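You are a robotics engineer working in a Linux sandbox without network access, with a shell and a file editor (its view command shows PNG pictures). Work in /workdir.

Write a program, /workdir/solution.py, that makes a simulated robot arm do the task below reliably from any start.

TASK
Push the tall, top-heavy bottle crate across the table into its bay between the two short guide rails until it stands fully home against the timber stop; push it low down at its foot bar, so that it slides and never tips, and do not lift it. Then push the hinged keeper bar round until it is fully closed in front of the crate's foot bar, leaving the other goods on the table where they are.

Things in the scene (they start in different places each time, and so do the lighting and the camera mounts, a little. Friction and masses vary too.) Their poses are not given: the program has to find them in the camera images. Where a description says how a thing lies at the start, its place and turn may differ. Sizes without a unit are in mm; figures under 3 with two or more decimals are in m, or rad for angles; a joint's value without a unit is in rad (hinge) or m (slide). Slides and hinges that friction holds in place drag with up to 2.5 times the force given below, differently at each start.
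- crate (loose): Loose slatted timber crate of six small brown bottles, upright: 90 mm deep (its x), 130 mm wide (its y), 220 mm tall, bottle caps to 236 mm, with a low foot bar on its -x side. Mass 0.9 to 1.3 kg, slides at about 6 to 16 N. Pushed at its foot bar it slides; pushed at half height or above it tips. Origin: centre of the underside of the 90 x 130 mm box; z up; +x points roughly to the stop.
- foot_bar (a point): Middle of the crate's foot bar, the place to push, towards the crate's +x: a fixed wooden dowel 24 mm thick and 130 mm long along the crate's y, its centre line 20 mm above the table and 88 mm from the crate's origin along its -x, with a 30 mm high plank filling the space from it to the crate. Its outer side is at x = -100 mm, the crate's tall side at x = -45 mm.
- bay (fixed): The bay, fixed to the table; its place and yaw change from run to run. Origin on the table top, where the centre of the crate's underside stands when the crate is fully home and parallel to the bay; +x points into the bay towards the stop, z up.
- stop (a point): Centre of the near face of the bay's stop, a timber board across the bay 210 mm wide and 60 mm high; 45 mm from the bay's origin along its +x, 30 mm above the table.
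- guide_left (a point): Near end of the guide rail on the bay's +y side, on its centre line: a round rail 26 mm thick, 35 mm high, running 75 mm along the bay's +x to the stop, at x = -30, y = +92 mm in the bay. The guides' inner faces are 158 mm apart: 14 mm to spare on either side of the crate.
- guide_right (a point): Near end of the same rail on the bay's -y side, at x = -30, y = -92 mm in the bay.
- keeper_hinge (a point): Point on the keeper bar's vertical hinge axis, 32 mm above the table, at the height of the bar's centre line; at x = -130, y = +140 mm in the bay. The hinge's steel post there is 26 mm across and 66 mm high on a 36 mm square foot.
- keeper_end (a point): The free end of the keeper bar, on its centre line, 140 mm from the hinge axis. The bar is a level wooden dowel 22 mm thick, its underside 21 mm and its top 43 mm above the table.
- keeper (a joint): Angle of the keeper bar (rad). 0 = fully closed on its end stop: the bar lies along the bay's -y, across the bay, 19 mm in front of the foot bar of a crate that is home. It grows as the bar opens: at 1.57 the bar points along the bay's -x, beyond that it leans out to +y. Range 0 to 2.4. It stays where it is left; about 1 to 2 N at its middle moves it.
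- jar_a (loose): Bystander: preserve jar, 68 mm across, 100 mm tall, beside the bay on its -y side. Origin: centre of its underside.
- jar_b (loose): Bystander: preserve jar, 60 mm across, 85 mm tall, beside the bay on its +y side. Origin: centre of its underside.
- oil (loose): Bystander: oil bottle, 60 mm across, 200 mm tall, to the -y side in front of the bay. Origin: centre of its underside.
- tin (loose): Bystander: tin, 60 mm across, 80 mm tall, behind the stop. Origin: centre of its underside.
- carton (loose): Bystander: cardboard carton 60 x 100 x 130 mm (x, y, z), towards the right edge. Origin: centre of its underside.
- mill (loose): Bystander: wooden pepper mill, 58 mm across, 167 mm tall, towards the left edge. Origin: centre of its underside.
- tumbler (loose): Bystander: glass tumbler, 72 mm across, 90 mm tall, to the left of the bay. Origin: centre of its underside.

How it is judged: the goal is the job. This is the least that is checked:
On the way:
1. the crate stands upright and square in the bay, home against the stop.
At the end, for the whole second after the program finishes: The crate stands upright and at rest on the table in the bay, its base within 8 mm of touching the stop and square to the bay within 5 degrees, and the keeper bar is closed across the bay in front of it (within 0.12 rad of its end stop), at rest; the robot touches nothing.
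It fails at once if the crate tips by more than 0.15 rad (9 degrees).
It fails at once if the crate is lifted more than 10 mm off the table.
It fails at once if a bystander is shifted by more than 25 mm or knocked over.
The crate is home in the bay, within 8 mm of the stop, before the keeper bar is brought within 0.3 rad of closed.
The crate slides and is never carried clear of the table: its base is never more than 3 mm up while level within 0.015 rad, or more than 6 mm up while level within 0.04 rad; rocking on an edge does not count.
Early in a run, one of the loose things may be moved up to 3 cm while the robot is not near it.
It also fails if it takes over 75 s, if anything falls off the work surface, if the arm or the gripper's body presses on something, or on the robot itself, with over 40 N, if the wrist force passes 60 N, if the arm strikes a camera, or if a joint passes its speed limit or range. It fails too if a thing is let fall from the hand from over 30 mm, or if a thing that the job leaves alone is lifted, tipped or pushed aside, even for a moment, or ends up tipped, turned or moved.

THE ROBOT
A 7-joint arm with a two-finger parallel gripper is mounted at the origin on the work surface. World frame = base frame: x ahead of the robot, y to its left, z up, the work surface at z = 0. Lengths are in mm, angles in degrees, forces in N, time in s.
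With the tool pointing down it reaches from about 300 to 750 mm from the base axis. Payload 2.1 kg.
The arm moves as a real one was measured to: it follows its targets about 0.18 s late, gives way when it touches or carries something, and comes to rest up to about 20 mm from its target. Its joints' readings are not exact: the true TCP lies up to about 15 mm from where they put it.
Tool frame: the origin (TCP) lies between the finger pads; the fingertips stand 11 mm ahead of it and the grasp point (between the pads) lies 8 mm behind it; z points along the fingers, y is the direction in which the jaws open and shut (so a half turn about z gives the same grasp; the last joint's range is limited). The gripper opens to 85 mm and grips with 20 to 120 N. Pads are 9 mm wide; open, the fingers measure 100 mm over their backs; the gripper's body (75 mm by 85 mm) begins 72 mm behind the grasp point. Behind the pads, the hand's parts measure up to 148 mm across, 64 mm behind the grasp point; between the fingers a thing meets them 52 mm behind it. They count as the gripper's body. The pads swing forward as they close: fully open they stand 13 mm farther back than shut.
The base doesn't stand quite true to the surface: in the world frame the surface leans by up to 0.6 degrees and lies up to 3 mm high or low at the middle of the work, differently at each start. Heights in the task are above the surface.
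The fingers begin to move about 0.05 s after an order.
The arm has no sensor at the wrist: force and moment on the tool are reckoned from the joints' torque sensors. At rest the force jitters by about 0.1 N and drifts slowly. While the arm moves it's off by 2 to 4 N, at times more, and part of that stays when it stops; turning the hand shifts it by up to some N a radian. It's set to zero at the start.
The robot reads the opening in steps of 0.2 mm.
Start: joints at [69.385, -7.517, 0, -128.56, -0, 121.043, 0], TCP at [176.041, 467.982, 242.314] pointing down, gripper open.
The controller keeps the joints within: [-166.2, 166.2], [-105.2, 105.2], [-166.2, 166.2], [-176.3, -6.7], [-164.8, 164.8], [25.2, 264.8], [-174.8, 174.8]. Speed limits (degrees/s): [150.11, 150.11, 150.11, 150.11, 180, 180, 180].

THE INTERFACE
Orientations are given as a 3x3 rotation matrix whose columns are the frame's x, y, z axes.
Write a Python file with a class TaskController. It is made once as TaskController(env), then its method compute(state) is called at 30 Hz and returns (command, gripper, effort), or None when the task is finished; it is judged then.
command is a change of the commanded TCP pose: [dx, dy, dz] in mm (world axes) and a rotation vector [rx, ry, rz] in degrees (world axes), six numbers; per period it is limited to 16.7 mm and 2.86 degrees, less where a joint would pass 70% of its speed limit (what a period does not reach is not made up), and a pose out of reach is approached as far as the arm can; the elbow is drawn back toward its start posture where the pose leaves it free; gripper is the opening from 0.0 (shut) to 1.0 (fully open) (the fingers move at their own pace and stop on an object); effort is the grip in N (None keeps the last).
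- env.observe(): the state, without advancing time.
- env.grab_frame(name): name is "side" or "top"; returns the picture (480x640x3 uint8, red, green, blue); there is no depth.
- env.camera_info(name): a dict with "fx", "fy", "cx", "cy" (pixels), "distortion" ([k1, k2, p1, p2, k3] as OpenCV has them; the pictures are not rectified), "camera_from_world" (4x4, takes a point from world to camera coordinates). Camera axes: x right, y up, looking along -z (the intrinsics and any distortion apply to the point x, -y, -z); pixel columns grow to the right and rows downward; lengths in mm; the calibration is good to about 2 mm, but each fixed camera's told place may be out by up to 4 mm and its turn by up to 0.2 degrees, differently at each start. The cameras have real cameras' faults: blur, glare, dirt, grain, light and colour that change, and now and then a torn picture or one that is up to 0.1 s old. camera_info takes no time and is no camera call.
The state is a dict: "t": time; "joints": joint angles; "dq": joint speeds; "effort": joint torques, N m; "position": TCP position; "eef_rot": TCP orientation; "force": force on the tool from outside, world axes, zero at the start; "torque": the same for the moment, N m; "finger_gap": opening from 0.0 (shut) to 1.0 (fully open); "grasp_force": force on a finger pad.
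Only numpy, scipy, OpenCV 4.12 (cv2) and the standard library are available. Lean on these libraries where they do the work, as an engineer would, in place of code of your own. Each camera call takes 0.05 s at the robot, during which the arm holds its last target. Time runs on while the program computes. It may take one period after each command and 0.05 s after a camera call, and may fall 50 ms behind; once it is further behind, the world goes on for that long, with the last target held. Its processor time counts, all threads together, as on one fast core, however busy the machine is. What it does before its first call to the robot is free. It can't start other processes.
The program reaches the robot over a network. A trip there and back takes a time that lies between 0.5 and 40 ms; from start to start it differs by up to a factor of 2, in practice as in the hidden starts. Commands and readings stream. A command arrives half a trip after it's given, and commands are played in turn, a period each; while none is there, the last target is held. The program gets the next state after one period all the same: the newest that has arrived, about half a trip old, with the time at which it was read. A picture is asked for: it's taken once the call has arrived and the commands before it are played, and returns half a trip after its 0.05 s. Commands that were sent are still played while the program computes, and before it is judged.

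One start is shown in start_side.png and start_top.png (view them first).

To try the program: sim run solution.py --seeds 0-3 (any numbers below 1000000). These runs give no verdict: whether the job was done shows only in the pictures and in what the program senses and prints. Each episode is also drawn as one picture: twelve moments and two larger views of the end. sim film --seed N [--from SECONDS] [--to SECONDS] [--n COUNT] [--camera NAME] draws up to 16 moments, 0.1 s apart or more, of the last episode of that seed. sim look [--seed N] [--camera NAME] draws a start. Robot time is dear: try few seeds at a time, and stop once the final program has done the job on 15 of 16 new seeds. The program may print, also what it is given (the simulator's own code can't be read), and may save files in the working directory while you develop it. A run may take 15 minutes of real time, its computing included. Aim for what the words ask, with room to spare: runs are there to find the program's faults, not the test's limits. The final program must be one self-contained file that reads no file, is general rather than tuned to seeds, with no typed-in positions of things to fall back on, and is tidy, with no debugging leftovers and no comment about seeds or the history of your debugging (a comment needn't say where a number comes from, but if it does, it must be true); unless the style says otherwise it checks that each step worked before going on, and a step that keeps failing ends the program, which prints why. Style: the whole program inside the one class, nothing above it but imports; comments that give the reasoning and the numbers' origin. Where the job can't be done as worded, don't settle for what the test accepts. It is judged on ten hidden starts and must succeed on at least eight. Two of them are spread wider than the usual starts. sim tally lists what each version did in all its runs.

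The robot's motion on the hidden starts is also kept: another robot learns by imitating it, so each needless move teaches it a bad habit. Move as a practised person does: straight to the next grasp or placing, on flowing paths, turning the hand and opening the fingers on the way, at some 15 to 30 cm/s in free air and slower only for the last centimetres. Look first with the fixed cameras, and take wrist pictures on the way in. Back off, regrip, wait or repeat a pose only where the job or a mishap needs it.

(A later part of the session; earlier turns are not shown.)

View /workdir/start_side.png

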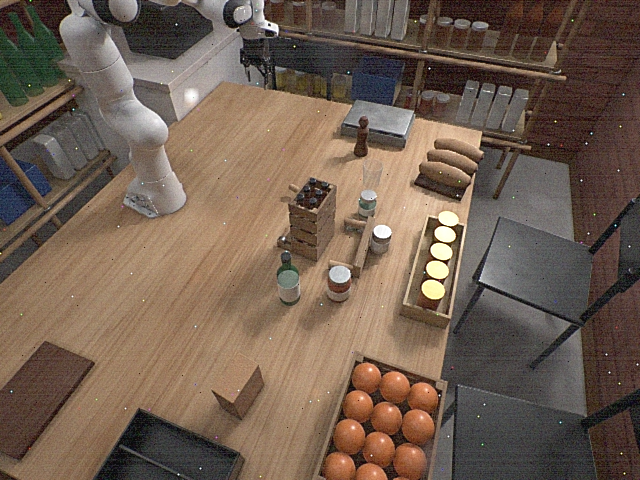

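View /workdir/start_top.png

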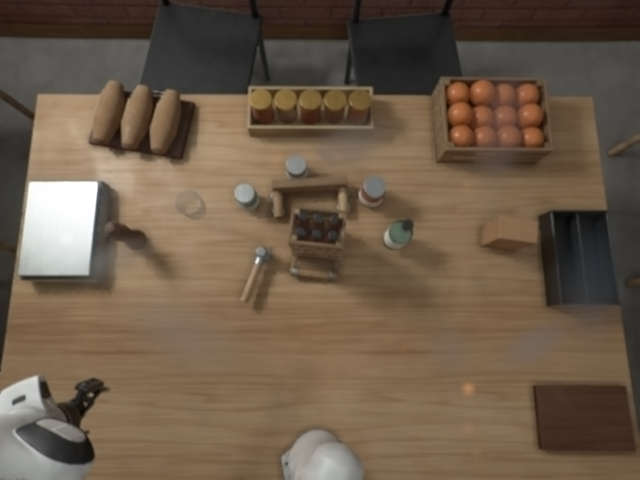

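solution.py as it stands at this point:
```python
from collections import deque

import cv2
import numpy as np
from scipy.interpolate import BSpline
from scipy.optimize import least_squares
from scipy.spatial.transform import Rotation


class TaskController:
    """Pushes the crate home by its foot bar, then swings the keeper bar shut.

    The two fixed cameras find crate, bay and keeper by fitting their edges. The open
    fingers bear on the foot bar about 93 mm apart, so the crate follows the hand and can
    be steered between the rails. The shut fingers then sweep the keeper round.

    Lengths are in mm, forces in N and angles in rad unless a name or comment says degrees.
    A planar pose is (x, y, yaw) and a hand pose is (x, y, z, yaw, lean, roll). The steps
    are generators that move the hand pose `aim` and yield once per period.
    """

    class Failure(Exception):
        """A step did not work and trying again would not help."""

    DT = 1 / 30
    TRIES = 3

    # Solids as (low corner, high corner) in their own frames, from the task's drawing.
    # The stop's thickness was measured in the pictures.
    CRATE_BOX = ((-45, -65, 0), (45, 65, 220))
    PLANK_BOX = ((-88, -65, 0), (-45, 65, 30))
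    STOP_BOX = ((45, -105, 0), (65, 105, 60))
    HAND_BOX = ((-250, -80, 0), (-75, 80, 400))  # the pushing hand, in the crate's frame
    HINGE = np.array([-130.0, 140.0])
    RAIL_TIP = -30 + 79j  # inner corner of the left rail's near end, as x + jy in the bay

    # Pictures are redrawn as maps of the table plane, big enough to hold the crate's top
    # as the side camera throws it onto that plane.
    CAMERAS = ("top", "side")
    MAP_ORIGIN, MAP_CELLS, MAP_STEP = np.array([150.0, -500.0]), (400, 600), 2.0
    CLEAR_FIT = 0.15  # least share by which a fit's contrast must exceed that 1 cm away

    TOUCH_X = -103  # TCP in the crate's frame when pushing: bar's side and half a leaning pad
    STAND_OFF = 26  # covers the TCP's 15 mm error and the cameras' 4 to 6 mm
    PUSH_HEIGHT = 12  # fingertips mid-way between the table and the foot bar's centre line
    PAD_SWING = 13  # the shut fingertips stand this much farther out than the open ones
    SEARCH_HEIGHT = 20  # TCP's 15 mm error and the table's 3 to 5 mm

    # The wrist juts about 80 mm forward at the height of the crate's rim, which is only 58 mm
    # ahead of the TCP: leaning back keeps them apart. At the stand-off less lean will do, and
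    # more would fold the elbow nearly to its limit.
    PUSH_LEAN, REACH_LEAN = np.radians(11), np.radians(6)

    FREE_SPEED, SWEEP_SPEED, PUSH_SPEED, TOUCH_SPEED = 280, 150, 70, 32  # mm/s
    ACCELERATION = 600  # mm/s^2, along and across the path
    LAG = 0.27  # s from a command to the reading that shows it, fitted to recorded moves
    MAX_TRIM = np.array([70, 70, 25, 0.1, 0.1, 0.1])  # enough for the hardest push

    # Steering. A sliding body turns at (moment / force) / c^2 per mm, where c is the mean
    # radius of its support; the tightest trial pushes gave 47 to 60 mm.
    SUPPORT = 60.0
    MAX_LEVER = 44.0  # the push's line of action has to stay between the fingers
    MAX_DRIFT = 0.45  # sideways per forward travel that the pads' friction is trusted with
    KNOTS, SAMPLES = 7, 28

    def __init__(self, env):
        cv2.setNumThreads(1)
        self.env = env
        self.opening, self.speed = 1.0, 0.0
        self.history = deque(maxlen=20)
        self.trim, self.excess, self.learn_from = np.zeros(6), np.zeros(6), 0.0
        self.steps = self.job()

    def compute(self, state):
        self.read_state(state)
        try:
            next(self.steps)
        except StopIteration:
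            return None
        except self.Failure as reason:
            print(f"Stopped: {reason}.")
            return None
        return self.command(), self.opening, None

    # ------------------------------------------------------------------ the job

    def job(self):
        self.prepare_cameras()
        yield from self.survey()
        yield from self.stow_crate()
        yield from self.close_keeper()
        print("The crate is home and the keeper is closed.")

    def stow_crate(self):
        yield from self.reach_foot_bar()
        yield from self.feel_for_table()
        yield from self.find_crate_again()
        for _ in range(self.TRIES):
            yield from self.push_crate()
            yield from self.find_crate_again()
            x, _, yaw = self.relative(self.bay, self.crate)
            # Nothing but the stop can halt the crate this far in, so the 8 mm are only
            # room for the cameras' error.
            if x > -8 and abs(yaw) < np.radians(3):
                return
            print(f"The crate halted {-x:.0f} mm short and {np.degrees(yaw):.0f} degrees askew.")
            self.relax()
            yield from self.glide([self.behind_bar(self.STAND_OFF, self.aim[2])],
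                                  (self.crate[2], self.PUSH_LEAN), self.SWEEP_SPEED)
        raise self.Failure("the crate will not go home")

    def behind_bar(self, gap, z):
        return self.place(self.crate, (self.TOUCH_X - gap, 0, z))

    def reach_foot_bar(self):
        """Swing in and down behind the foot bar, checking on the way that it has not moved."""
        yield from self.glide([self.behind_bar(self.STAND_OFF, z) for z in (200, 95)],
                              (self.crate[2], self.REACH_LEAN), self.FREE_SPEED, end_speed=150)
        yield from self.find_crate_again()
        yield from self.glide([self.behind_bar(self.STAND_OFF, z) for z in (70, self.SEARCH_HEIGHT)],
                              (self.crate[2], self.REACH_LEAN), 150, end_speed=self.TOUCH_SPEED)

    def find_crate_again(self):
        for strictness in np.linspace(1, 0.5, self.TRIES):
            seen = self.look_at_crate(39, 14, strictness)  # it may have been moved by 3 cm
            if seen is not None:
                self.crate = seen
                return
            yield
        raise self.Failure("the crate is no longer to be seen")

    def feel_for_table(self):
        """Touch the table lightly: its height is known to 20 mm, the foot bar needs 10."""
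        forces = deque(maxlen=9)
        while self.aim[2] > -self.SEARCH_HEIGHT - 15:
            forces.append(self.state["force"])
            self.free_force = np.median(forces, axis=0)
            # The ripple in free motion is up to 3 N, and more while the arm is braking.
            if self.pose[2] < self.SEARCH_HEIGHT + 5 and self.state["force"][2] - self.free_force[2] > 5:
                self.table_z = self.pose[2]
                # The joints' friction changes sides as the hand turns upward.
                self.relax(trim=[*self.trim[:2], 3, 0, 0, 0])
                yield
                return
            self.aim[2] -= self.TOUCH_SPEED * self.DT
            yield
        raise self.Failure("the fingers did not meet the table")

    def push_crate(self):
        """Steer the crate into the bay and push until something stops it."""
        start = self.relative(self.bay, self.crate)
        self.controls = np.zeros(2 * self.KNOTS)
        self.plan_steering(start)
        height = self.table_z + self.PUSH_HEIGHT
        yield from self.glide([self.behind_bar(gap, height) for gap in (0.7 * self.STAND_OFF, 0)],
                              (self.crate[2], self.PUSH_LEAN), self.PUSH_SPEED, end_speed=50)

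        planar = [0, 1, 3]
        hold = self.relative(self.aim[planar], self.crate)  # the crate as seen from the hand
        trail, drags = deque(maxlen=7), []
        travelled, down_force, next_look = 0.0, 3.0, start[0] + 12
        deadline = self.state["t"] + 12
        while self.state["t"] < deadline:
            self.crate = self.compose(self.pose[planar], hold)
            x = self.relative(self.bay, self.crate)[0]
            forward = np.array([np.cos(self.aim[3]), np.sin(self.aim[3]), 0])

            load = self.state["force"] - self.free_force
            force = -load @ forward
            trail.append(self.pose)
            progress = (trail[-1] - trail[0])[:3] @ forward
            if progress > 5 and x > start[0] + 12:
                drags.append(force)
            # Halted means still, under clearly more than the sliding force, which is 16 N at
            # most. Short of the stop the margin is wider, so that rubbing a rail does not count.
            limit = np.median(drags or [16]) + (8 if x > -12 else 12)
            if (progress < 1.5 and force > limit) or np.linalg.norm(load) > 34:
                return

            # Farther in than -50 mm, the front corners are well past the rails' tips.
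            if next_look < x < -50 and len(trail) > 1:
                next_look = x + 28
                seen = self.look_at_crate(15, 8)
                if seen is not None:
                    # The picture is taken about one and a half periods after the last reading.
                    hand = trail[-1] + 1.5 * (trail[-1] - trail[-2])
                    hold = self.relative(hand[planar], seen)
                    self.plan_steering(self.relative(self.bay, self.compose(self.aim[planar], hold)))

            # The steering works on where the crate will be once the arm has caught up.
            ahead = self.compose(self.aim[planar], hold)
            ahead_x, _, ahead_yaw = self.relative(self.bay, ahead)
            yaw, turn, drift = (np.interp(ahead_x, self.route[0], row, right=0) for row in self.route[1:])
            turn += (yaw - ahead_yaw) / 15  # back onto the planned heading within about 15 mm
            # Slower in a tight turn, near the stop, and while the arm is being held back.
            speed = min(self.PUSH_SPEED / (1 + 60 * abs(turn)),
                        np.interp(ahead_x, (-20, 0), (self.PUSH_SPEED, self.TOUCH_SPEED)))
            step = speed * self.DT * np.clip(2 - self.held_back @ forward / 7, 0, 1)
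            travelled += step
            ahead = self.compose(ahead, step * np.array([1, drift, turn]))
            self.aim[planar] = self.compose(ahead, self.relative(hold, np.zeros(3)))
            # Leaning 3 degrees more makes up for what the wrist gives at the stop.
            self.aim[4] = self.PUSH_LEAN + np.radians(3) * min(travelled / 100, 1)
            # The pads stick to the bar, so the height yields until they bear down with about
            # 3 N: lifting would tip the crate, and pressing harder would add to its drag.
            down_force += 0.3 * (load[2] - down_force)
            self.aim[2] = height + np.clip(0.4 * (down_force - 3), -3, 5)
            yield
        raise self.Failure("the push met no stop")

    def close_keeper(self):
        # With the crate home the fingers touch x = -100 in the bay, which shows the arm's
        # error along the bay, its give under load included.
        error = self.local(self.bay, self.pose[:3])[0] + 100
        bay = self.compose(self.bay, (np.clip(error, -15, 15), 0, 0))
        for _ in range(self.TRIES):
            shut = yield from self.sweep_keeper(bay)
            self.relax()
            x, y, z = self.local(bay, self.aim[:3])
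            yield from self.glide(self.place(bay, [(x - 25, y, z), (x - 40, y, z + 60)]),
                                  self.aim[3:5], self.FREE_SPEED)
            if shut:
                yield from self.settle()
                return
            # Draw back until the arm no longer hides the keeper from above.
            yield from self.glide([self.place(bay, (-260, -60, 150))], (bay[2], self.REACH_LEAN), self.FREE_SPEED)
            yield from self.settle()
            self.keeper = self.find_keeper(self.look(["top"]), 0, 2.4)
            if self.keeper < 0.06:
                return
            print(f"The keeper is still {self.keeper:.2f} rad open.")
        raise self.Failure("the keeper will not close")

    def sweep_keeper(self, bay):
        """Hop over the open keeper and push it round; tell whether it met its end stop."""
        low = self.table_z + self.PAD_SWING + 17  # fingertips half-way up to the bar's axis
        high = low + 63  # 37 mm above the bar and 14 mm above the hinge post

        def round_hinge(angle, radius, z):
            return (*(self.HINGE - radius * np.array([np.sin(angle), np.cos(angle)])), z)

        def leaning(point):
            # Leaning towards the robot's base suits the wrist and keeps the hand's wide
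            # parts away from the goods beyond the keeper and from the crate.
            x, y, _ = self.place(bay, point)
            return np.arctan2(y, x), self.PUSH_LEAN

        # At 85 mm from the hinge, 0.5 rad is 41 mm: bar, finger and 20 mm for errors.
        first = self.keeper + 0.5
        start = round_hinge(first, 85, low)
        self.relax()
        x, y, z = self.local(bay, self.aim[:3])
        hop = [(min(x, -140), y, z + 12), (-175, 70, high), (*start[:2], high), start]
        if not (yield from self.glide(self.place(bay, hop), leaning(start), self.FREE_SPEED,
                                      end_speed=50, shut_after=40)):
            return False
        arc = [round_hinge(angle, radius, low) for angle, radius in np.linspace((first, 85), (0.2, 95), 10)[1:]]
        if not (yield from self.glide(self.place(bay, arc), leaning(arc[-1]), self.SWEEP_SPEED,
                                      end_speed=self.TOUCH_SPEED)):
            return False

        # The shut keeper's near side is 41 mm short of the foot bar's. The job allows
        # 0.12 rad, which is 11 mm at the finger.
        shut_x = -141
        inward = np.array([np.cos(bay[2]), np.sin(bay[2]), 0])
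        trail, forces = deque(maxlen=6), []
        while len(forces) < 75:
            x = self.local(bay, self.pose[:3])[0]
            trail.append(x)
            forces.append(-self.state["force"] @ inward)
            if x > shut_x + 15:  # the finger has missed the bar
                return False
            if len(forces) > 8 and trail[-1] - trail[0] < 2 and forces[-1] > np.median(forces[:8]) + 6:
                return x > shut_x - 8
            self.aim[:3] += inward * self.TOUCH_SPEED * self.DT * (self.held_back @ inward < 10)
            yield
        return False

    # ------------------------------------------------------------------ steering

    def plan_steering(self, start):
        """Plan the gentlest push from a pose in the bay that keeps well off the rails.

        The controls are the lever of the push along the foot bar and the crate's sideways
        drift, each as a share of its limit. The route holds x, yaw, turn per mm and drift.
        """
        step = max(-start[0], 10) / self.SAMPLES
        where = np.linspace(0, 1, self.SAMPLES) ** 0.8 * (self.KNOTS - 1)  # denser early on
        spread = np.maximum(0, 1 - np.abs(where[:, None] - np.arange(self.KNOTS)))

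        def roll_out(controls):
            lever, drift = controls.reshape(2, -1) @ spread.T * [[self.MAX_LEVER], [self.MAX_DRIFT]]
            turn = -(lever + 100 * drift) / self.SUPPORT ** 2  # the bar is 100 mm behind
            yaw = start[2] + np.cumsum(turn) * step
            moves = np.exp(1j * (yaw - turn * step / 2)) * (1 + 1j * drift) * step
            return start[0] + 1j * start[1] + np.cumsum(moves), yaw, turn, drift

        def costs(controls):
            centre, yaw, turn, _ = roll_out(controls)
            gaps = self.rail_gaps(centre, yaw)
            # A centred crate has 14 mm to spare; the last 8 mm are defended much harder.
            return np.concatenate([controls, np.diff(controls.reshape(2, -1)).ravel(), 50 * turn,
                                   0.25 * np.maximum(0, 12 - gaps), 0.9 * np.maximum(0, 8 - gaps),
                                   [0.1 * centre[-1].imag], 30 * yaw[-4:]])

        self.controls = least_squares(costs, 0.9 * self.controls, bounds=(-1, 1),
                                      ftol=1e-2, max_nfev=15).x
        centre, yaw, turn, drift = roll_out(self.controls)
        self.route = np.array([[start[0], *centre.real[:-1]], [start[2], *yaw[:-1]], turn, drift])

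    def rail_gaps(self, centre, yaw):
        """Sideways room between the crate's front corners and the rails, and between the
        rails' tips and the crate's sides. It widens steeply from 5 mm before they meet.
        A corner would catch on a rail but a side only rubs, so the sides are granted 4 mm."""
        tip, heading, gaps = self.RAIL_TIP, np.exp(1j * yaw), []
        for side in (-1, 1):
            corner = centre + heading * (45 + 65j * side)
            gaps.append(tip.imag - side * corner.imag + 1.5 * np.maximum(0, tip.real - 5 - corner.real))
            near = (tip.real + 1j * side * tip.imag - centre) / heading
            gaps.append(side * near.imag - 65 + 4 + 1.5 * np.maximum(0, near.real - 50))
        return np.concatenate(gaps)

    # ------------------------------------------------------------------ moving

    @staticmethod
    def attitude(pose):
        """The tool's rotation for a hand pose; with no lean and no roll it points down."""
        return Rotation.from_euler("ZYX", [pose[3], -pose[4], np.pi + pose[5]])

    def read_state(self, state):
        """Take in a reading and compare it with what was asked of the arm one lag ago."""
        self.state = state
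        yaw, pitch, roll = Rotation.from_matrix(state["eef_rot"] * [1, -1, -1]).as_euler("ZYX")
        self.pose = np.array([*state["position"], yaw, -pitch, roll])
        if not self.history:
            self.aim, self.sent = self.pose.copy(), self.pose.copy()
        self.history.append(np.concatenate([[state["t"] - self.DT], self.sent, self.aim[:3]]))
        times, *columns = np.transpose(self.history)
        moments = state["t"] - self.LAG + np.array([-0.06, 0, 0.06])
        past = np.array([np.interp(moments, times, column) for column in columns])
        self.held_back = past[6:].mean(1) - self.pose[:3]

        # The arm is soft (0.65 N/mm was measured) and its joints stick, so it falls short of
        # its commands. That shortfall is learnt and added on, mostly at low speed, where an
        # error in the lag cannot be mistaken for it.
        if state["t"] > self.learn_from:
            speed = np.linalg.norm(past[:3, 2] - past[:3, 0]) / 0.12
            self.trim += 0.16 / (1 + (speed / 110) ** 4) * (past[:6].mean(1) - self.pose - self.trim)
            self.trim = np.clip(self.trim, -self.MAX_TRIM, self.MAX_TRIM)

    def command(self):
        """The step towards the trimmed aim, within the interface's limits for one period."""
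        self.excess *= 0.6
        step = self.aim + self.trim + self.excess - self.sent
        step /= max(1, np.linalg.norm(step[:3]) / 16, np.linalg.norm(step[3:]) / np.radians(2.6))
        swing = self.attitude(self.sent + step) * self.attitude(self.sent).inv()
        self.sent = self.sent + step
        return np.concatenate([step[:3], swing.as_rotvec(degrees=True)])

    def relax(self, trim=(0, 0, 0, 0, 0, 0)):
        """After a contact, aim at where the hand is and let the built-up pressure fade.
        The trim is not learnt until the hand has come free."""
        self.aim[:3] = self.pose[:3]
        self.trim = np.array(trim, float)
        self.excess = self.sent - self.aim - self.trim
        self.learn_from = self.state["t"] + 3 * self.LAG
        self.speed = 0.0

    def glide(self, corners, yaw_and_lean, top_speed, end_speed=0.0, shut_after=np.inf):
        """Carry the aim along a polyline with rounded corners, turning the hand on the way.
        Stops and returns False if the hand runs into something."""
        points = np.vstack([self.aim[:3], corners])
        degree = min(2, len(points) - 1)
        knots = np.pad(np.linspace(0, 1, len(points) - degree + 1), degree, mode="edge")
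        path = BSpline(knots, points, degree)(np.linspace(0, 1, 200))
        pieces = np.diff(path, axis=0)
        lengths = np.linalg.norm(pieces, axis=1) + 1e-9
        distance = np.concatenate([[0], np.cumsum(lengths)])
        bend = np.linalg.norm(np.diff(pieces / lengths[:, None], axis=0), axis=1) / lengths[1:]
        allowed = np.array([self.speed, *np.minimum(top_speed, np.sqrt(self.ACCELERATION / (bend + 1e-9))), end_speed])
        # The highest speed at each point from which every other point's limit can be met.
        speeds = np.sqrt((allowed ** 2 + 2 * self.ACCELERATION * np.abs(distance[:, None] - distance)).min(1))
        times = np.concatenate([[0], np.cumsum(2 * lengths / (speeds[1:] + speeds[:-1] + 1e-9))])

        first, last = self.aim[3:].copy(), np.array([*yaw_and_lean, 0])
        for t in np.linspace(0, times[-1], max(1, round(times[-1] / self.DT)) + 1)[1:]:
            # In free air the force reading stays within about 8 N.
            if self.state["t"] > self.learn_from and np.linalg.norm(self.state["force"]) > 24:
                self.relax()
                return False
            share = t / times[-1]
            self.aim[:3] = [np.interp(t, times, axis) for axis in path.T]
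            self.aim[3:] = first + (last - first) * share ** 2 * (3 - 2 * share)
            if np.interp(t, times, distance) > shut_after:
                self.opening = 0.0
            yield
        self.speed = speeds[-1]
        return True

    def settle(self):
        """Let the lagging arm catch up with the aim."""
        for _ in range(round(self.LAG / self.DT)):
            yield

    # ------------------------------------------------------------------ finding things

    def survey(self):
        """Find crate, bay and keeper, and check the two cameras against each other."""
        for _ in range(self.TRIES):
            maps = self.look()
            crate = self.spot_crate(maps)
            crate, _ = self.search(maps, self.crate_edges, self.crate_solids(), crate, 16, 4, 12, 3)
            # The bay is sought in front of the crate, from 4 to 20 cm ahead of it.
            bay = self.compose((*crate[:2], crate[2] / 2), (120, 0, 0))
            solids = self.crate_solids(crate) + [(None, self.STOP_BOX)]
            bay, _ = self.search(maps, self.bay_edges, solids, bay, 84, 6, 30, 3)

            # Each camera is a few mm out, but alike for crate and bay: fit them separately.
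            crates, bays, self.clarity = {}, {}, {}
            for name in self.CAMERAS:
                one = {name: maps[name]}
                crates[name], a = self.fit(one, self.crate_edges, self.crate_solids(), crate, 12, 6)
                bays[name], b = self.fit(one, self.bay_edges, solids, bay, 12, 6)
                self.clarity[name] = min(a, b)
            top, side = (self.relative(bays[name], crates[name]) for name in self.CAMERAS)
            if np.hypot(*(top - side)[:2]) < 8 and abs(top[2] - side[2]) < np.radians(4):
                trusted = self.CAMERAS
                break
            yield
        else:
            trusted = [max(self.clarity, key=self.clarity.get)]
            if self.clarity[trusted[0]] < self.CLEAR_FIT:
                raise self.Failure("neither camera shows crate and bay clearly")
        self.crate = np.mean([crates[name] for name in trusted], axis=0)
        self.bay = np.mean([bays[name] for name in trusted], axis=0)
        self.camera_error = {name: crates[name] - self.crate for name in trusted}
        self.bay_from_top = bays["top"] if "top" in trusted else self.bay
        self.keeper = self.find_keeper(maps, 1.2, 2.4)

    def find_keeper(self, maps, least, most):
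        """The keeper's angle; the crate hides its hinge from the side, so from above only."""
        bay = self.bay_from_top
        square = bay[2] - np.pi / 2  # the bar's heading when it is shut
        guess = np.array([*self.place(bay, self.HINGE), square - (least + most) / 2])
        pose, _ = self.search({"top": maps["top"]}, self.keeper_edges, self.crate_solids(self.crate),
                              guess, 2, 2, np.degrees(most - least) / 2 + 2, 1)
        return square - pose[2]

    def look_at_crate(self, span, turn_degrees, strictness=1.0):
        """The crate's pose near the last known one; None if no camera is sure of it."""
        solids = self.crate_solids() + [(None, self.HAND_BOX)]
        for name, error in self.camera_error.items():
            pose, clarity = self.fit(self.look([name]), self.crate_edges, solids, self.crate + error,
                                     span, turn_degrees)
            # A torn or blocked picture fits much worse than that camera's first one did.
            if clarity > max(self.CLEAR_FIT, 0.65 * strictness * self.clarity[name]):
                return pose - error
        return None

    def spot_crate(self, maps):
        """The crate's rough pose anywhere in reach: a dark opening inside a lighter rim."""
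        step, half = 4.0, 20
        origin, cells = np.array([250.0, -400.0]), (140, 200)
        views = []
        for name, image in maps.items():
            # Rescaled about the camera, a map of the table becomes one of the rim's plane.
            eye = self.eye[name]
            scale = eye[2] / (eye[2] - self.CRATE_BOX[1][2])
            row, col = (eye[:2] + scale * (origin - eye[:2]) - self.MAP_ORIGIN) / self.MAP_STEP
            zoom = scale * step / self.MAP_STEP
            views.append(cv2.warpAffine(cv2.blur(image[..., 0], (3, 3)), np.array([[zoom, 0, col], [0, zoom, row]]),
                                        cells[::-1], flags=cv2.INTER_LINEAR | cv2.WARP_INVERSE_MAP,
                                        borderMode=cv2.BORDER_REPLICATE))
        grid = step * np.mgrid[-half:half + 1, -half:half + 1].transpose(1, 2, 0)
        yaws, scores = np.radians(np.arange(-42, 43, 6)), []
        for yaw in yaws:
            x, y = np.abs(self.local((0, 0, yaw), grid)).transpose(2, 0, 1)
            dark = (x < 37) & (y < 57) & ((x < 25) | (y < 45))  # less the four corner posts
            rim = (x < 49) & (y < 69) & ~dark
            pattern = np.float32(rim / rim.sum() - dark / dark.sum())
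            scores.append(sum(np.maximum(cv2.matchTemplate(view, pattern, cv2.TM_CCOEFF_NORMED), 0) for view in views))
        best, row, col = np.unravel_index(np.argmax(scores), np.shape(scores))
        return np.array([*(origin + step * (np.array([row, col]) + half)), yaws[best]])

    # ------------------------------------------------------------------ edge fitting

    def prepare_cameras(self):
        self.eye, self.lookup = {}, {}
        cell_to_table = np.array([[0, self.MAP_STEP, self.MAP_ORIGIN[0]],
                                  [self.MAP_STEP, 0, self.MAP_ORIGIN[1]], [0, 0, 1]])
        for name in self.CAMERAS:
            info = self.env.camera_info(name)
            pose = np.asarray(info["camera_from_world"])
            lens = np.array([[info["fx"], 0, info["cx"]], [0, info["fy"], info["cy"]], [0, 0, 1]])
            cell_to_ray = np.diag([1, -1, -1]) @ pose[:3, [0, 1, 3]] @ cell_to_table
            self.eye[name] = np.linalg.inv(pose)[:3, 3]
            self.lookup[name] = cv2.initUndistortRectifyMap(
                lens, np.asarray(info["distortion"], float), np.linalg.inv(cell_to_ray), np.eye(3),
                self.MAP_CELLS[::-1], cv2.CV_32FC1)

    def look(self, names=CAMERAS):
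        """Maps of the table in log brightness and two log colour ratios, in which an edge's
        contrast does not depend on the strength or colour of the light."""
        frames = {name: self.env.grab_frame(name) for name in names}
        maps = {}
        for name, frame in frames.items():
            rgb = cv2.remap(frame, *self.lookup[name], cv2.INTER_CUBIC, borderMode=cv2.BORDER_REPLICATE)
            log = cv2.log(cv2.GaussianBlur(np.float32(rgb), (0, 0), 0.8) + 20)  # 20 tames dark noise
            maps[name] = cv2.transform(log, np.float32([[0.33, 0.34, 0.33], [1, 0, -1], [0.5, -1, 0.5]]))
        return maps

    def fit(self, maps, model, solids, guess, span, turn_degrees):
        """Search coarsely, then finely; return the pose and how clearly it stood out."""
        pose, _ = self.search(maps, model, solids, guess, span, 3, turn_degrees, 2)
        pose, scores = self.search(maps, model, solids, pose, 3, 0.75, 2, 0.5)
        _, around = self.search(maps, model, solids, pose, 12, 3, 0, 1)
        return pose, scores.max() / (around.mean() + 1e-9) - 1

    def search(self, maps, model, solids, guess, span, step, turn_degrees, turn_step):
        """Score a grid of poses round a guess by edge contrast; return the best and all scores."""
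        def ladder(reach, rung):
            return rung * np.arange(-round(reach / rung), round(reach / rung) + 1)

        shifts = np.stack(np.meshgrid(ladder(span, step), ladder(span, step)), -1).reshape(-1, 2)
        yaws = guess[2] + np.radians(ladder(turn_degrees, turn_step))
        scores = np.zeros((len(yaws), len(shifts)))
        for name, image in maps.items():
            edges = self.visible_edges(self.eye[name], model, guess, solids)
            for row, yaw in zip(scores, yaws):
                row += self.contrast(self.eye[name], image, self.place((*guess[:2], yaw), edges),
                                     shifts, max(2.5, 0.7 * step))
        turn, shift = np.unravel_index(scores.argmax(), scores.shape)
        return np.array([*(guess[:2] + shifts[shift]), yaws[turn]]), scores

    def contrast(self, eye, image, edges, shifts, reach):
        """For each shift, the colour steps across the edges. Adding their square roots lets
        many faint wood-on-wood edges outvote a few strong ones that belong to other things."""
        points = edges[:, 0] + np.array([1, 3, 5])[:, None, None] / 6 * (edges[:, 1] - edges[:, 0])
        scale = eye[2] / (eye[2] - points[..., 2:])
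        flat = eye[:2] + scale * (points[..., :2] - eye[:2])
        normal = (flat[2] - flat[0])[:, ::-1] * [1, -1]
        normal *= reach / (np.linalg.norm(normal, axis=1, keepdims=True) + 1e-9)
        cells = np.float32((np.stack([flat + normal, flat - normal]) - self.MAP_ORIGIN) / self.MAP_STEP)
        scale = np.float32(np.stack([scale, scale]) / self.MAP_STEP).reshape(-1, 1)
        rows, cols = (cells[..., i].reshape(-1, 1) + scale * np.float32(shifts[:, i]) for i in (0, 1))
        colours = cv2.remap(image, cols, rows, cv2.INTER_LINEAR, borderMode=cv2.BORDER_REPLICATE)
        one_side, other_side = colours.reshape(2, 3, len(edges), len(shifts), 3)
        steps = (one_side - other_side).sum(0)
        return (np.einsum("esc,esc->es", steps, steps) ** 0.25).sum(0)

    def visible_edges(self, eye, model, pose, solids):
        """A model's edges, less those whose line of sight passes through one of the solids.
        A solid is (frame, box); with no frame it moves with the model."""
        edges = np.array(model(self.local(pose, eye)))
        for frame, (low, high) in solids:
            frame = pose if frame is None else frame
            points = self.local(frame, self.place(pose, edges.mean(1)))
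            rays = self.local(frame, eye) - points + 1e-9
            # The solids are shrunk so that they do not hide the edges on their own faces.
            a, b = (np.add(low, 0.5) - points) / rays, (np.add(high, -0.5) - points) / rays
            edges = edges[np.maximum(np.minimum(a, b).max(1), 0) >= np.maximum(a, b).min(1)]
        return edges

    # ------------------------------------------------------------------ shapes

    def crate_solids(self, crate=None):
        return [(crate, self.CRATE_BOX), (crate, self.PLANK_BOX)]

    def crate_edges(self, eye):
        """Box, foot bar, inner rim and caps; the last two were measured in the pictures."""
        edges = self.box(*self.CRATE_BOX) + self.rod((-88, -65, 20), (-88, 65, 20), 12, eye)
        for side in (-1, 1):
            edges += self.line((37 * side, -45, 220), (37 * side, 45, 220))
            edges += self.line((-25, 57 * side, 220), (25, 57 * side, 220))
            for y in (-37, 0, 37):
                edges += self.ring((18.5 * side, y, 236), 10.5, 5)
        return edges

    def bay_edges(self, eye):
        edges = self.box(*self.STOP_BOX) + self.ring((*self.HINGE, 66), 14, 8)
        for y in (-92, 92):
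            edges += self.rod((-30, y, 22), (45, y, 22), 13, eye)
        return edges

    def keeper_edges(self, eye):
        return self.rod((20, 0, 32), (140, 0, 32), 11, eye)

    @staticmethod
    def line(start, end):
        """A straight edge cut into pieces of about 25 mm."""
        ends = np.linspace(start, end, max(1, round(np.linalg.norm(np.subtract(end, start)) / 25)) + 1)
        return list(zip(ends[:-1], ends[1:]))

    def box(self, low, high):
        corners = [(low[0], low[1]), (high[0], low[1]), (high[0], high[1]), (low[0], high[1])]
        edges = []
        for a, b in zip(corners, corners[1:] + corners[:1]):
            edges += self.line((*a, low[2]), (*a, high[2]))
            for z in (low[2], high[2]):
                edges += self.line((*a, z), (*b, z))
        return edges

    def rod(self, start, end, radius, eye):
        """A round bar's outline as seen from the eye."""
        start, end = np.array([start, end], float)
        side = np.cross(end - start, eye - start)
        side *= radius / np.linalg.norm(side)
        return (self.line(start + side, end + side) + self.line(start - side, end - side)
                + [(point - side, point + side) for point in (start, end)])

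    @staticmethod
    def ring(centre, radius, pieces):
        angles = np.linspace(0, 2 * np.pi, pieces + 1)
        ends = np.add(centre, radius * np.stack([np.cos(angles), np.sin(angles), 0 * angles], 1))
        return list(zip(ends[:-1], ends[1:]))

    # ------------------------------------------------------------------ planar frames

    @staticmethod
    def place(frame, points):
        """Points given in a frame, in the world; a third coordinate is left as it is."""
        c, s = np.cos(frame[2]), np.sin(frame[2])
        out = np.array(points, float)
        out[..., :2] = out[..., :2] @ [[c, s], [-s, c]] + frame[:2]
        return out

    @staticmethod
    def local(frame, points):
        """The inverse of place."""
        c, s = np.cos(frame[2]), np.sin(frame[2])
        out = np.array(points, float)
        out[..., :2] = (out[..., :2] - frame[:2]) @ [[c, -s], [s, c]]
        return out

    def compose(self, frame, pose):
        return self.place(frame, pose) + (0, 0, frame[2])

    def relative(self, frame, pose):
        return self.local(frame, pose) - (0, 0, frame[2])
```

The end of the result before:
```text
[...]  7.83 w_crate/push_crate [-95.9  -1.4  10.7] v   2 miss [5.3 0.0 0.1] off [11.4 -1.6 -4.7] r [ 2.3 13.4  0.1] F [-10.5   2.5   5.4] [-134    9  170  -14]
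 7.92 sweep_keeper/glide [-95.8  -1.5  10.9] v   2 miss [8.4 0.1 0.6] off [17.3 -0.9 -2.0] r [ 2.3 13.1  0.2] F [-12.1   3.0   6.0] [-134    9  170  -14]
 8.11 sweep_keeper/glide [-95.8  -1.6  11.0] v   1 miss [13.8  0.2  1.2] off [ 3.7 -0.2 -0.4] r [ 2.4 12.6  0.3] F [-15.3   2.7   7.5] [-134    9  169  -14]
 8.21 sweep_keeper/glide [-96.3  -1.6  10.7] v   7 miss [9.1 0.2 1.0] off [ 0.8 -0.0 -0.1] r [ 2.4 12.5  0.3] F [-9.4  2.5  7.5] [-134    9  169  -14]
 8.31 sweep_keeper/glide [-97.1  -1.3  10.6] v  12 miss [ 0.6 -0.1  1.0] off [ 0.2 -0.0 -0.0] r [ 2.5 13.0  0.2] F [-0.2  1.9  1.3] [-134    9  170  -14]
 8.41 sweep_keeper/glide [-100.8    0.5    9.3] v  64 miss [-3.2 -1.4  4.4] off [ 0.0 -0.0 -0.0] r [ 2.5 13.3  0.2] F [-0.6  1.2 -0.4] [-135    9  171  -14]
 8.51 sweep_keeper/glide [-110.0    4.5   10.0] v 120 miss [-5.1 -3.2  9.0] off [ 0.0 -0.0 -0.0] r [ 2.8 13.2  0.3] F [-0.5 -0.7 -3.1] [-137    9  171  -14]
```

```bash
cd /workdir; python3 - <<'E'
s=open('solution.py').read()
def rep(a,b):
    global s
    assert s.count(a)==1,(a,s.count(a)); s=s.replace(a,b)
a=s.index('    def reach_foot_bar(self):');b=s.index('    def push_crate(self):')
s=s[:a]+'''    def reach_foot_bar(self):
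        """Swing in and down behind the foot bar, checking on the way that it has not moved."""
        if not (yield from self.glide([self.behind_bar(self.STAND_OFF, z) for z in (200, 95)],
                                      (self.crate[2], self.REACH_LEAN), self.FREE_SPEED, end_speed=150)):
            raise self.Failure("the hand ran into something on its way to the crate")
        for attempt in range(self.TRIES):
            yield from self.find_crate_again()
            if (yield from self.feel_for_table(self.STAND_OFF + 15 * attempt)):
                return
            print("The fingers came down on something; trying farther back.")
        raise self.Failure("the fingers cannot get down to the table")

    def find_crate_again(self):
        for strictness in np.linspace(1, 0.5, self.TRIES):
            seen = self.look_at_crate(39, 14, strictness)  # it may have been moved by 3 cm
            if seen is not None:
                self.crate = seen
                return
            yield
        raise self.Failure("the crate is no longer to be seen")

    def feel_for_table(self, gap):
        """Touch the table lightly: its height is known to 20 mm, the foot bar needs 10.
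        Returns False if the fingers meet something higher."""
        if not (yield from self.glide([self.behind_bar(gap, z) for z in (70, self.SEARCH_HEIGHT)],
                                      (self.crate[2], self.REACH_LEAN), 150, end_speed=self.TOUCH_SPEED)):
            return False
        forces = deque(maxlen=15)
        while self.aim[2] > -self.SEARCH_HEIGHT - 15:
            forces.append(self.state["force"])
            self.free_force = np.median(forces, axis=0)
            upward = self.state["force"][2] - self.free_force[2]
            # The ripple in free motion is up to 3 N, and more while the arm is braking.
            if self.pose[2] < self.SEARCH_HEIGHT + 3 and upward > 6:
                self.table_z = self.pose[2]
                # The joints' friction changes sides as the hand turns upward.
                self.relax(trim=[*self.trim[:2], 3, 0, 0, 0])
                yield
                return True
            if upward > 12 or self.state["force"][2] > 24:
                self.relax()
                return False
            self.aim[2] -= self.TOUCH_SPEED * self.DT
            yield
        raise self.Failure("the fingers did not meet the table")

'''+s[b:]
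rep('''        yield from self.feel_for_table()
''','')
rep('''        yield from self.close_keeper()
        print("The crate is home and the keeper is closed.")
''','''        yield from self.close_keeper()
''')
rep('''np.radians(3):
                return''','''np.radians(3):
                print(f"The crate is home: seen {-x:.1f} mm from the stop, {np.degrees(yaw):.1f} degrees askew.")
                return''')
rep('''                yield from self.settle()
                return
''','''                yield from self.settle()
                print("The keeper is closed: it was felt to meet its end stop.")
                return
''')
rep('''            if self.keeper < 0.06:
''','''            if self.keeper < 0.06:  # half of what the job allows
                print("The keeper is seen to be closed.")
''')
rep("np.clip(error, -15, 15)","np.clip(error, -20, 20)")
rep("self.PAD_SWING + 17  #","self.PAD_SWING + 18  #");rep("low + 63","low + 62")
rep('''            # Nothing but the stop can halt the crate this far in, so the 8 mm are only
            # room for the cameras' error.
            if x > -8''','''            # Nothing but the stop can halt the crate this far in, so the 6 mm are only
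            # room for the cameras' error.
            if x > -6''')
open('solution.py','w').write(s)
E
sed -n 1,440p solution.py
```

```text
from collections import deque

import cv2
import numpy as np
from scipy.interpolate import BSpline
from scipy.optimize import least_squares
from scipy.spatial.transform import Rotation


class TaskController:
    """Pushes the crate home by its foot bar, then swings the keeper bar shut.

    The two fixed cameras find crate, bay and keeper by fitting their edges. The open
    fingers bear on the foot bar about 93 mm apart, so the crate follows the hand and can
    be steered between the rails. The shut fingers then sweep the keeper round.

    Lengths are in mm, forces in N and angles in rad unless a name or comment says degrees.
    A planar pose is (x, y, yaw) and a hand pose is (x, y, z, yaw, lean, roll). The steps
    are generators that move the hand pose `aim` and yield once per period.
    """

    class Failure(Exception):
        """A step did not work and trying again would not help."""

    DT = 1 / 30
    TRIES = 3

    # Solids as (low corner, high corner) in their own frames, from the task's drawing.
    # The stop's thickness was measured in the pictures.
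    CRATE_BOX = ((-45, -65, 0), (45, 65, 220))
    PLANK_BOX = ((-88, -65, 0), (-45, 65, 30))
    STOP_BOX = ((45, -105, 0), (65, 105, 60))
    HAND_BOX = ((-250, -80, 0), (-75, 80, 400))  # the pushing hand, in the crate's frame
    HINGE = np.array([-130.0, 140.0])
    RAIL_TIP = -30 + 79j  # inner corner of the left rail's near end, as x + jy in the bay

    # Pictures are redrawn as maps of the table plane, big enough to hold the crate's top
    # as the side camera throws it onto that plane.
    CAMERAS = ("top", "side")
    MAP_ORIGIN, MAP_CELLS, MAP_STEP = np.array([150.0, -500.0]), (400, 600), 2.0
    CLEAR_FIT = 0.15  # least share by which a fit's contrast must exceed that 1 cm away

    TOUCH_X = -103  # TCP in the crate's frame when pushing: bar's side and half a leaning pad
    STAND_OFF = 26  # covers the TCP's 15 mm error and the cameras' 4 to 6 mm
    PUSH_HEIGHT = 12  # fingertips mid-way between the table and the foot bar's centre line
    PAD_SWING = 13  # the shut fingertips stand this much farther out than the open ones
    SEARCH_HEIGHT = 20  # TCP's 15 mm error and the table's 3 to 5 mm

    # The wrist juts about 80 mm forward at the height of the crate's rim, which is only 58 mm
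    # ahead of the TCP: leaning back keeps them apart. At the stand-off less lean will do, and
    # more would fold the elbow nearly to its limit.
    PUSH_LEAN, REACH_LEAN = np.radians(11), np.radians(6)

    FREE_SPEED, SWEEP_SPEED, PUSH_SPEED, TOUCH_SPEED = 280, 150, 70, 32  # mm/s
    ACCELERATION = 600  # mm/s^2, along and across the path
    LAG = 0.27  # s from a command to the reading that shows it, fitted to recorded moves
    MAX_TRIM = np.array([70, 70, 25, 0.1, 0.1, 0.1])  # enough for the hardest push

    # Steering. A sliding body turns at (moment / force) / c^2 per mm, where c is the mean
    # radius of its support; the tightest trial pushes gave 47 to 60 mm.
    SUPPORT = 60.0
    MAX_LEVER = 44.0  # the push's line of action has to stay between the fingers
    MAX_DRIFT = 0.45  # sideways per forward travel that the pads' friction is trusted with
    KNOTS, SAMPLES = 7, 28

    def __init__(self, env):
        cv2.setNumThreads(1)
        self.env = env
        self.opening, self.speed = 1.0, 0.0
        self.history = deque(maxlen=20)
        self.trim, self.excess, self.learn_from = np.zeros(6), np.zeros(6), 0.0
        self.steps = self.job()

    def compute(self, state):
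        self.read_state(state)
        try:
            next(self.steps)
        except StopIteration:
            return None
        except self.Failure as reason:
            print(f"Stopped: {reason}.")
            return None
        return self.command(), self.opening, None

    # ------------------------------------------------------------------ the job

    def job(self):
        self.prepare_cameras()
        yield from self.survey()
        yield from self.stow_crate()
        yield from self.close_keeper()

    def stow_crate(self):
        yield from self.reach_foot_bar()
        yield from self.find_crate_again()
        for _ in range(self.TRIES):
            yield from self.push_crate()
            yield from self.find_crate_again()
            x, _, yaw = self.relative(self.bay, self.crate)
            # Nothing but the stop can halt the crate this far in, so the 6 mm are only
            # room for the cameras' error.
            if x > -6 and abs(yaw) < np.radians(3):
                print(f"The crate is home: seen {-x:.1f} mm from the stop, {np.degrees(yaw):.1f} degrees askew.")
                return
            print(f"The crate halted {-x:.0f} mm short and {np.degrees(yaw):.0f} degrees askew.")
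            self.relax()
            yield from self.glide([self.behind_bar(self.STAND_OFF, self.aim[2])],
                                  (self.crate[2], self.PUSH_LEAN), self.SWEEP_SPEED)
        raise self.Failure("the crate will not go home")

    def behind_bar(self, gap, z):
        return self.place(self.crate, (self.TOUCH_X - gap, 0, z))

    def reach_foot_bar(self):
        """Swing in and down behind the foot bar, checking on the way that it has not moved."""
        if not (yield from self.glide([self.behind_bar(self.STAND_OFF, z) for z in (200, 95)],
                                      (self.crate[2], self.REACH_LEAN), self.FREE_SPEED, end_speed=150)):
            raise self.Failure("the hand ran into something on its way to the crate")
        for attempt in range(self.TRIES):
            yield from self.find_crate_again()
            if (yield from self.feel_for_table(self.STAND_OFF + 15 * attempt)):
                return
            print("The fingers came down on something; trying farther back.")
        raise self.Failure("the fingers cannot get down to the table")

    def find_crate_again(self):
        for strictness in np.linspace(1, 0.5, self.TRIES):
            seen = self.look_at_crate(39, 14, strictness)  # it may have been moved by 3 cm
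            if seen is not None:
                self.crate = seen
                return
            yield
        raise self.Failure("the crate is no longer to be seen")

    def feel_for_table(self, gap):
        """Touch the table lightly: its height is known to 20 mm, the foot bar needs 10.
        Returns False if the fingers meet something higher."""
        if not (yield from self.glide([self.behind_bar(gap, z) for z in (70, self.SEARCH_HEIGHT)],
                                      (self.crate[2], self.REACH_LEAN), 150, end_speed=self.TOUCH_SPEED)):
            return False
        forces = deque(maxlen=15)
        while self.aim[2] > -self.SEARCH_HEIGHT - 15:
            forces.append(self.state["force"])
            self.free_force = np.median(forces, axis=0)
            upward = self.state["force"][2] - self.free_force[2]
            # The ripple in free motion is up to 3 N, and more while the arm is braking.
            if self.pose[2] < self.SEARCH_HEIGHT + 3 and upward > 6:
                self.table_z = self.pose[2]
                # The joints' friction changes sides as the hand turns upward.
                self.relax(trim=[*self.trim[:2], 3, 0, 0, 0])
                yield
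                return True
            if upward > 12 or self.state["force"][2] > 24:
                self.relax()
                return False
            self.aim[2] -= self.TOUCH_SPEED * self.DT
            yield
        raise self.Failure("the fingers did not meet the table")

    def push_crate(self):
        """Steer the crate into the bay and push until something stops it."""
        start = self.relative(self.bay, self.crate)
        self.controls = np.zeros(2 * self.KNOTS)
        self.plan_steering(start)
        height = self.table_z + self.PUSH_HEIGHT
        yield from self.glide([self.behind_bar(gap, height) for gap in (0.7 * self.STAND_OFF, 0)],
                              (self.crate[2], self.PUSH_LEAN), self.PUSH_SPEED, end_speed=50)

        planar = [0, 1, 3]
        hold = self.relative(self.aim[planar], self.crate)  # the crate as seen from the hand
        trail, drags = deque(maxlen=7), []
        travelled, down_force, next_look = 0.0, 3.0, start[0] + 12
        deadline = self.state["t"] + 12
        while self.state["t"] < deadline:
            self.crate = self.compose(self.pose[planar], hold)
            x = self.relative(self.bay, self.crate)[0]
            forward = np.array([np.cos(self.aim[3]), np.sin(self.aim[3]), 0])

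            load = self.state["force"] - self.free_force
            force = -load @ forward
            trail.append(self.pose)
            progress = (trail[-1] - trail[0])[:3] @ forward
            if progress > 5 and x > start[0] + 12:
                drags.append(force)
            # Halted means still, under clearly more than the sliding force, which is 16 N at
            # most. Short of the stop the margin is wider, so that rubbing a rail does not count.
            limit = np.median(drags or [16]) + (8 if x > -12 else 12)
            if (progress < 1.5 and force > limit) or np.linalg.norm(load) > 34:
                return

            # Farther in than -50 mm, the front corners are well past the rails' tips.
            if next_look < x < -50 and len(trail) > 1:
                next_look = x + 28
                seen = self.look_at_crate(15, 8)
                if seen is not None:
                    # The picture is taken about one and a half periods after the last reading.
                    hand = trail[-1] + 1.5 * (trail[-1] - trail[-2])
                    hold = self.relative(hand[planar], seen)
                    self.plan_steering(self.relative(self.bay, self.compose(self.aim[planar], hold)))

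            # The steering works on where the crate will be once the arm has caught up.
            ahead = self.compose(self.aim[planar], hold)
            ahead_x, _, ahead_yaw = self.relative(self.bay, ahead)
            yaw, turn, drift = (np.interp(ahead_x, self.route[0], row, right=0) for row in self.route[1:])
            turn += (yaw - ahead_yaw) / 15  # back onto the planned heading within about 15 mm
            # Slower in a tight turn, near the stop, and while the arm is being held back.
            speed = min(self.PUSH_SPEED / (1 + 60 * abs(turn)),
                        np.interp(ahead_x, (-20, 0), (self.PUSH_SPEED, self.TOUCH_SPEED)))
            step = speed * self.DT * np.clip(2 - self.held_back @ forward / 7, 0, 1)
            travelled += step
            ahead = self.compose(ahead, step * np.array([1, drift, turn]))
            self.aim[planar] = self.compose(ahead, self.relative(hold, np.zeros(3)))
            # Leaning 3 degrees more makes up for what the wrist gives at the stop.
            self.aim[4] = self.PUSH_LEAN + np.radians(3) * min(travelled / 100, 1)
            # The pads stick to the bar, so the height yields until they bear down with about
            # 3 N: lifting would tip the crate, and pressing harder would add to its drag.
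            down_force += 0.3 * (load[2] - down_force)
            self.aim[2] = height + np.clip(0.4 * (down_force - 3), -3, 5)
            yield
        raise self.Failure("the push met no stop")

    def close_keeper(self):
        # With the crate home the fingers touch x = -100 in the bay, which shows the arm's
        # error along the bay, its give under load included.
        error = self.local(self.bay, self.pose[:3])[0] + 100
        bay = self.compose(self.bay, (np.clip(error, -20, 20), 0, 0))
        for _ in range(self.TRIES):
            shut = yield from self.sweep_keeper(bay)
            self.relax()
            x, y, z = self.local(bay, self.aim[:3])
            yield from self.glide(self.place(bay, [(x - 25, y, z), (x - 40, y, z + 60)]),
                                  self.aim[3:5], self.FREE_SPEED)
            if shut:
                yield from self.settle()
                print("The keeper is closed: it was felt to meet its end stop.")
                return
            # Draw back until the arm no longer hides the keeper from above.
            yield from self.glide([self.place(bay, (-260, -60, 150))], (bay[2], self.REACH_LEAN), self.FREE_SPEED)
            yield from self.settle()
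            self.keeper = self.find_keeper(self.look(["top"]), 0, 2.4)
            if self.keeper < 0.06:  # half of what the job allows
                print("The keeper is seen to be closed.")
                return
            print(f"The keeper is still {self.keeper:.2f} rad open.")
        raise self.Failure("the keeper will not close")

    def sweep_keeper(self, bay):
        """Hop over the open keeper and push it round; tell whether it met its end stop."""
        low = self.table_z + self.PAD_SWING + 18  # fingertips half-way up to the bar's axis
        high = low + 62  # 37 mm above the bar and 14 mm above the hinge post

        def round_hinge(angle, radius, z):
            return (*(self.HINGE - radius * np.array([np.sin(angle), np.cos(angle)])), z)

        def leaning(point):
            # Leaning towards the robot's base suits the wrist and keeps the hand's wide
            # parts away from the goods beyond the keeper and from the crate.
            x, y, _ = self.place(bay, point)
            return np.arctan2(y, x), self.PUSH_LEAN

        # At 85 mm from the hinge, 0.5 rad is 41 mm: bar, finger and 20 mm for errors.
        first = self.keeper + 0.5
        start = round_hinge(first, 85, low)
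        self.relax()
        x, y, z = self.local(bay, self.aim[:3])
        hop = [(min(x, -140), y, z + 12), (-175, 70, high), (*start[:2], high), start]
        if not (yield from self.glide(self.place(bay, hop), leaning(start), self.FREE_SPEED,
                                      end_speed=50, shut_after=40)):
            return False
        arc = [round_hinge(angle, radius, low) for angle, radius in np.linspace((first, 85), (0.2, 95), 10)[1:]]
        if not (yield from self.glide(self.place(bay, arc), leaning(arc[-1]), self.SWEEP_SPEED,
                                      end_speed=self.TOUCH_SPEED)):
            return False

        # The shut keeper's near side is 41 mm short of the foot bar's. The job allows
        # 0.12 rad, which is 11 mm at the finger.
        shut_x = -141
        inward = np.array([np.cos(bay[2]), np.sin(bay[2]), 0])
        trail, forces = deque(maxlen=6), []
        while len(forces) < 75:
            x = self.local(bay, self.pose[:3])[0]
            trail.append(x)
            forces.append(-self.state["force"] @ inward)
            if x > shut_x + 15:  # the finger has missed the bar
                return False
            if len(forces) > 8 and trail[-1] - trail[0] < 2 and forces[-1] > np.median(forces[:8]) + 6:
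                return x > shut_x - 8
            self.aim[:3] += inward * self.TOUCH_SPEED * self.DT * (self.held_back @ inward < 10)
            yield
        return False

    # ------------------------------------------------------------------ steering

    def plan_steering(self, start):
        """Plan the gentlest push from a pose in the bay that keeps well off the rails.

        The controls are the lever of the push along the foot bar and the crate's sideways
        drift, each as a share of its limit. The route holds x, yaw, turn per mm and drift.
        """
        step = max(-start[0], 10) / self.SAMPLES
        where = np.linspace(0, 1, self.SAMPLES) ** 0.8 * (self.KNOTS - 1)  # denser early on
        spread = np.maximum(0, 1 - np.abs(where[:, None] - np.arange(self.KNOTS)))

        def roll_out(controls):
            lever, drift = controls.reshape(2, -1) @ spread.T * [[self.MAX_LEVER], [self.MAX_DRIFT]]
            turn = -(lever + 100 * drift) / self.SUPPORT ** 2  # the bar is 100 mm behind
            yaw = start[2] + np.cumsum(turn) * step
            moves = np.exp(1j * (yaw - turn * step / 2)) * (1 + 1j * drift) * step
            return start[0] + 1j * start[1] + np.cumsum(moves), yaw, turn, drift

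        def costs(controls):
            centre, yaw, turn, _ = roll_out(controls)
            gaps = self.rail_gaps(centre, yaw)
            # A centred crate has 14 mm to spare; the last 8 mm are defended much harder.
            return np.concatenate([controls, np.diff(controls.reshape(2, -1)).ravel(), 50 * turn,
                                   0.25 * np.maximum(0, 12 - gaps), 0.9 * np.maximum(0, 8 - gaps),
                                   [0.1 * centre[-1].imag], 30 * yaw[-4:]])

        self.controls = least_squares(costs, 0.9 * self.controls, bounds=(-1, 1),
                                      ftol=1e-2, max_nfev=15).x
        centre, yaw, turn, drift = roll_out(self.controls)
        self.route = np.array([[start[0], *centre.real[:-1]], [start[2], *yaw[:-1]], turn, drift])

    def rail_gaps(self, centre, yaw):
        """Sideways room between the crate's front corners and the rails, and between the
        rails' tips and the crate's sides. It widens steeply from 5 mm before they meet.
        A corner would catch on a rail but a side only rubs, so the sides are granted 4 mm."""
        tip, heading, gaps = self.RAIL_TIP, np.exp(1j * yaw), []
        for side in (-1, 1):
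            corner = centre + heading * (45 + 65j * side)
            gaps.append(tip.imag - side * corner.imag + 1.5 * np.maximum(0, tip.real - 5 - corner.real))
            near = (tip.real + 1j * side * tip.imag - centre) / heading
            gaps.append(side * near.imag - 65 + 4 + 1.5 * np.maximum(0, near.real - 50))
        return np.concatenate(gaps)

    # ------------------------------------------------------------------ moving

    @staticmethod
    def attitude(pose):
        """The tool's rotation for a hand pose; with no lean and no roll it points down."""
        return Rotation.from_euler("ZYX", [pose[3], -pose[4], np.pi + pose[5]])

    def read_state(self, state):
        """Take in a reading and compare it with what was asked of the arm one lag ago."""
        self.state = state
        yaw, pitch, roll = Rotation.from_matrix(state["eef_rot"] * [1, -1, -1]).as_euler("ZYX")
        self.pose = np.array([*state["position"], yaw, -pitch, roll])
        if not self.history:
            self.aim, self.sent = self.pose.copy(), self.pose.copy()
        self.history.append(np.concatenate([[state["t"] - self.DT], self.sent, self.aim[:3]]))
        times, *columns = np.transpose(self.history)
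        moments = state["t"] - self.LAG + np.array([-0.06, 0, 0.06])
        past = np.array([np.interp(moments, times, column) for column in columns])
        self.held_back = past[6:].mean(1) - self.pose[:3]

        # The arm is soft (0.65 N/mm was measured) and its joints stick, so it falls short of
        # its commands. That shortfall is learnt and added on, mostly at low speed, where an
        # error in the lag cannot be mistaken for it.
        if state["t"] > self.learn_from:
            speed = np.linalg.norm(past[:3, 2] - past[:3, 0]) / 0.12
            self.trim += 0.16 / (1 + (speed / 110) ** 4) * (past[:6].mean(1) - self.pose - self.trim)
            self.trim = np.clip(self.trim, -self.MAX_TRIM, self.MAX_TRIM)

    def command(self):
        """The step towards the trimmed aim, within the interface's limits for one period."""
        self.excess *= 0.6
        step = self.aim + self.trim + self.excess - self.sent
        step /= max(1, np.linalg.norm(step[:3]) / 16, np.linalg.norm(step[3:]) / np.radians(2.6))
        swing = self.attitude(self.sent + step) * self.attitude(self.sent).inv()
        self.sent = self.sent + step
        return np.concatenate([step[:3], swing.as_rotvec(degrees=True)])

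    def relax(self, trim=(0, 0, 0, 0, 0, 0)):
        """After a contact, aim at where the hand is and let the built-up pressure fade.
        The trim is not learnt until the hand has come free."""
        self.aim[:3] = self.pose[:3]
        self.trim = np.array(trim, float)
        self.excess = self.sent - self.aim - self.trim
        self.learn_from = self.state["t"] + 3 * self.LAG
        self.speed = 0.0

    def glide(self, corners, yaw_and_lean, top_speed, end_speed=0.0, shut_after=np.inf):
        """Carry the aim along a polyline with rounded corners, turning the hand on the way.
        Stops and returns False if the hand runs into something."""
        points = np.vstack([self.aim[:3], corners])
        degree = min(2, len(points) - 1)
        knots = np.pad(np.linspace(0, 1, len(points) - degree + 1), degree, mode="edge")
        path = BSpline(knots, points, degree)(np.linspace(0, 1, 200))
        pieces = np.diff(path, axis=0)
        lengths = np.linalg.norm(pieces, axis=1) + 1e-9
        distance = np.concatenate([[0], np.cumsum(lengths)])
        bend = np.linalg.norm(np.diff(pieces / lengths[:, None], axis=0), axis=1) / lengths[1:]
        allowed = np.array([self.speed, *np.minimum(top_speed, np.sqrt(self.ACCELERATION / (bend + 1e-9))), end_speed])
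        # The highest speed at each point from which every other point's limit can be met.
        speeds = np.sqrt((allowed ** 2 + 2 * self.ACCELERATION * np.abs(distance[:, None] - distance)).min(1))
        times = np.concatenate([[0], np.cumsum(2 * lengths / (speeds[1:] + speeds[:-1] + 1e-9))])

        first, last = self.aim[3:].copy(), np.array([*yaw_and_lean, 0])
        for t in np.linspace(0, times[-1], max(1, round(times[-1] / self.DT)) + 1)[1:]:
            # In free air the force reading stays within about 8 N.
            if self.state["t"] > self.learn_from and np.linalg.norm(self.state["force"]) > 24:
                self.relax()
                return False
            share = t / times[-1]
            self.aim[:3] = [np.interp(t, times, axis) for axis in path.T]
            self.aim[3:] = first + (last - first) * share ** 2 * (3 - 2 * share)
            if np.interp(t, times, distance) > shut_after:
                self.opening = 0.0
            yield
        self.speed = speeds[-1]
        return True

    def settle(self):
        """Let the lagging arm catch up with the aim."""
        for _ in range(round(self.LAG / self.DT)):
            yield

    # ------------------------------------------------------------------ finding things

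    def survey(self):
        """Find crate, bay and keeper, and check the two cameras against each other."""
        for _ in range(self.TRIES):
            maps = self.look()
            crate = self.spot_crate(maps)
            crate, _ = self.search(maps, self.crate_edges, self.crate_solids(), crate, 16, 4, 12, 3)
            # The bay is sought in front of the crate, from 4 to 20 cm ahead of it.
            bay = self.compose((*crate[:2], crate[2] / 2), (120, 0, 0))
            solids = self.crate_solids(crate) + [(None, self.STOP_BOX)]
            bay, _ = self.search(maps, self.bay_edges, solids, bay, 84, 6, 30, 3)

            # Each camera is a few mm out, but alike for crate and bay: fit them separately.
            crates, bays, self.clarity = {}, {}, {}
            for name in self.CAMERAS:
                one = {name: maps[name]}
                crates[name], a = self.fit(one, self.crate_edges, self.crate_solids(), crate, 12, 6)
                bays[name], b = self.fit(one, self.bay_edges, solids, bay, 12, 6)
                self.clarity[name] = min(a, b)
            top, side = (self.relative(bays[name], crates[name]) for name in self.CAMERAS)
            if np.hypot(*(top - side)[:2]) < 8 and abs(top[2] - side[2]) < np.radians(4):
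                trusted = self.CAMERAS
```

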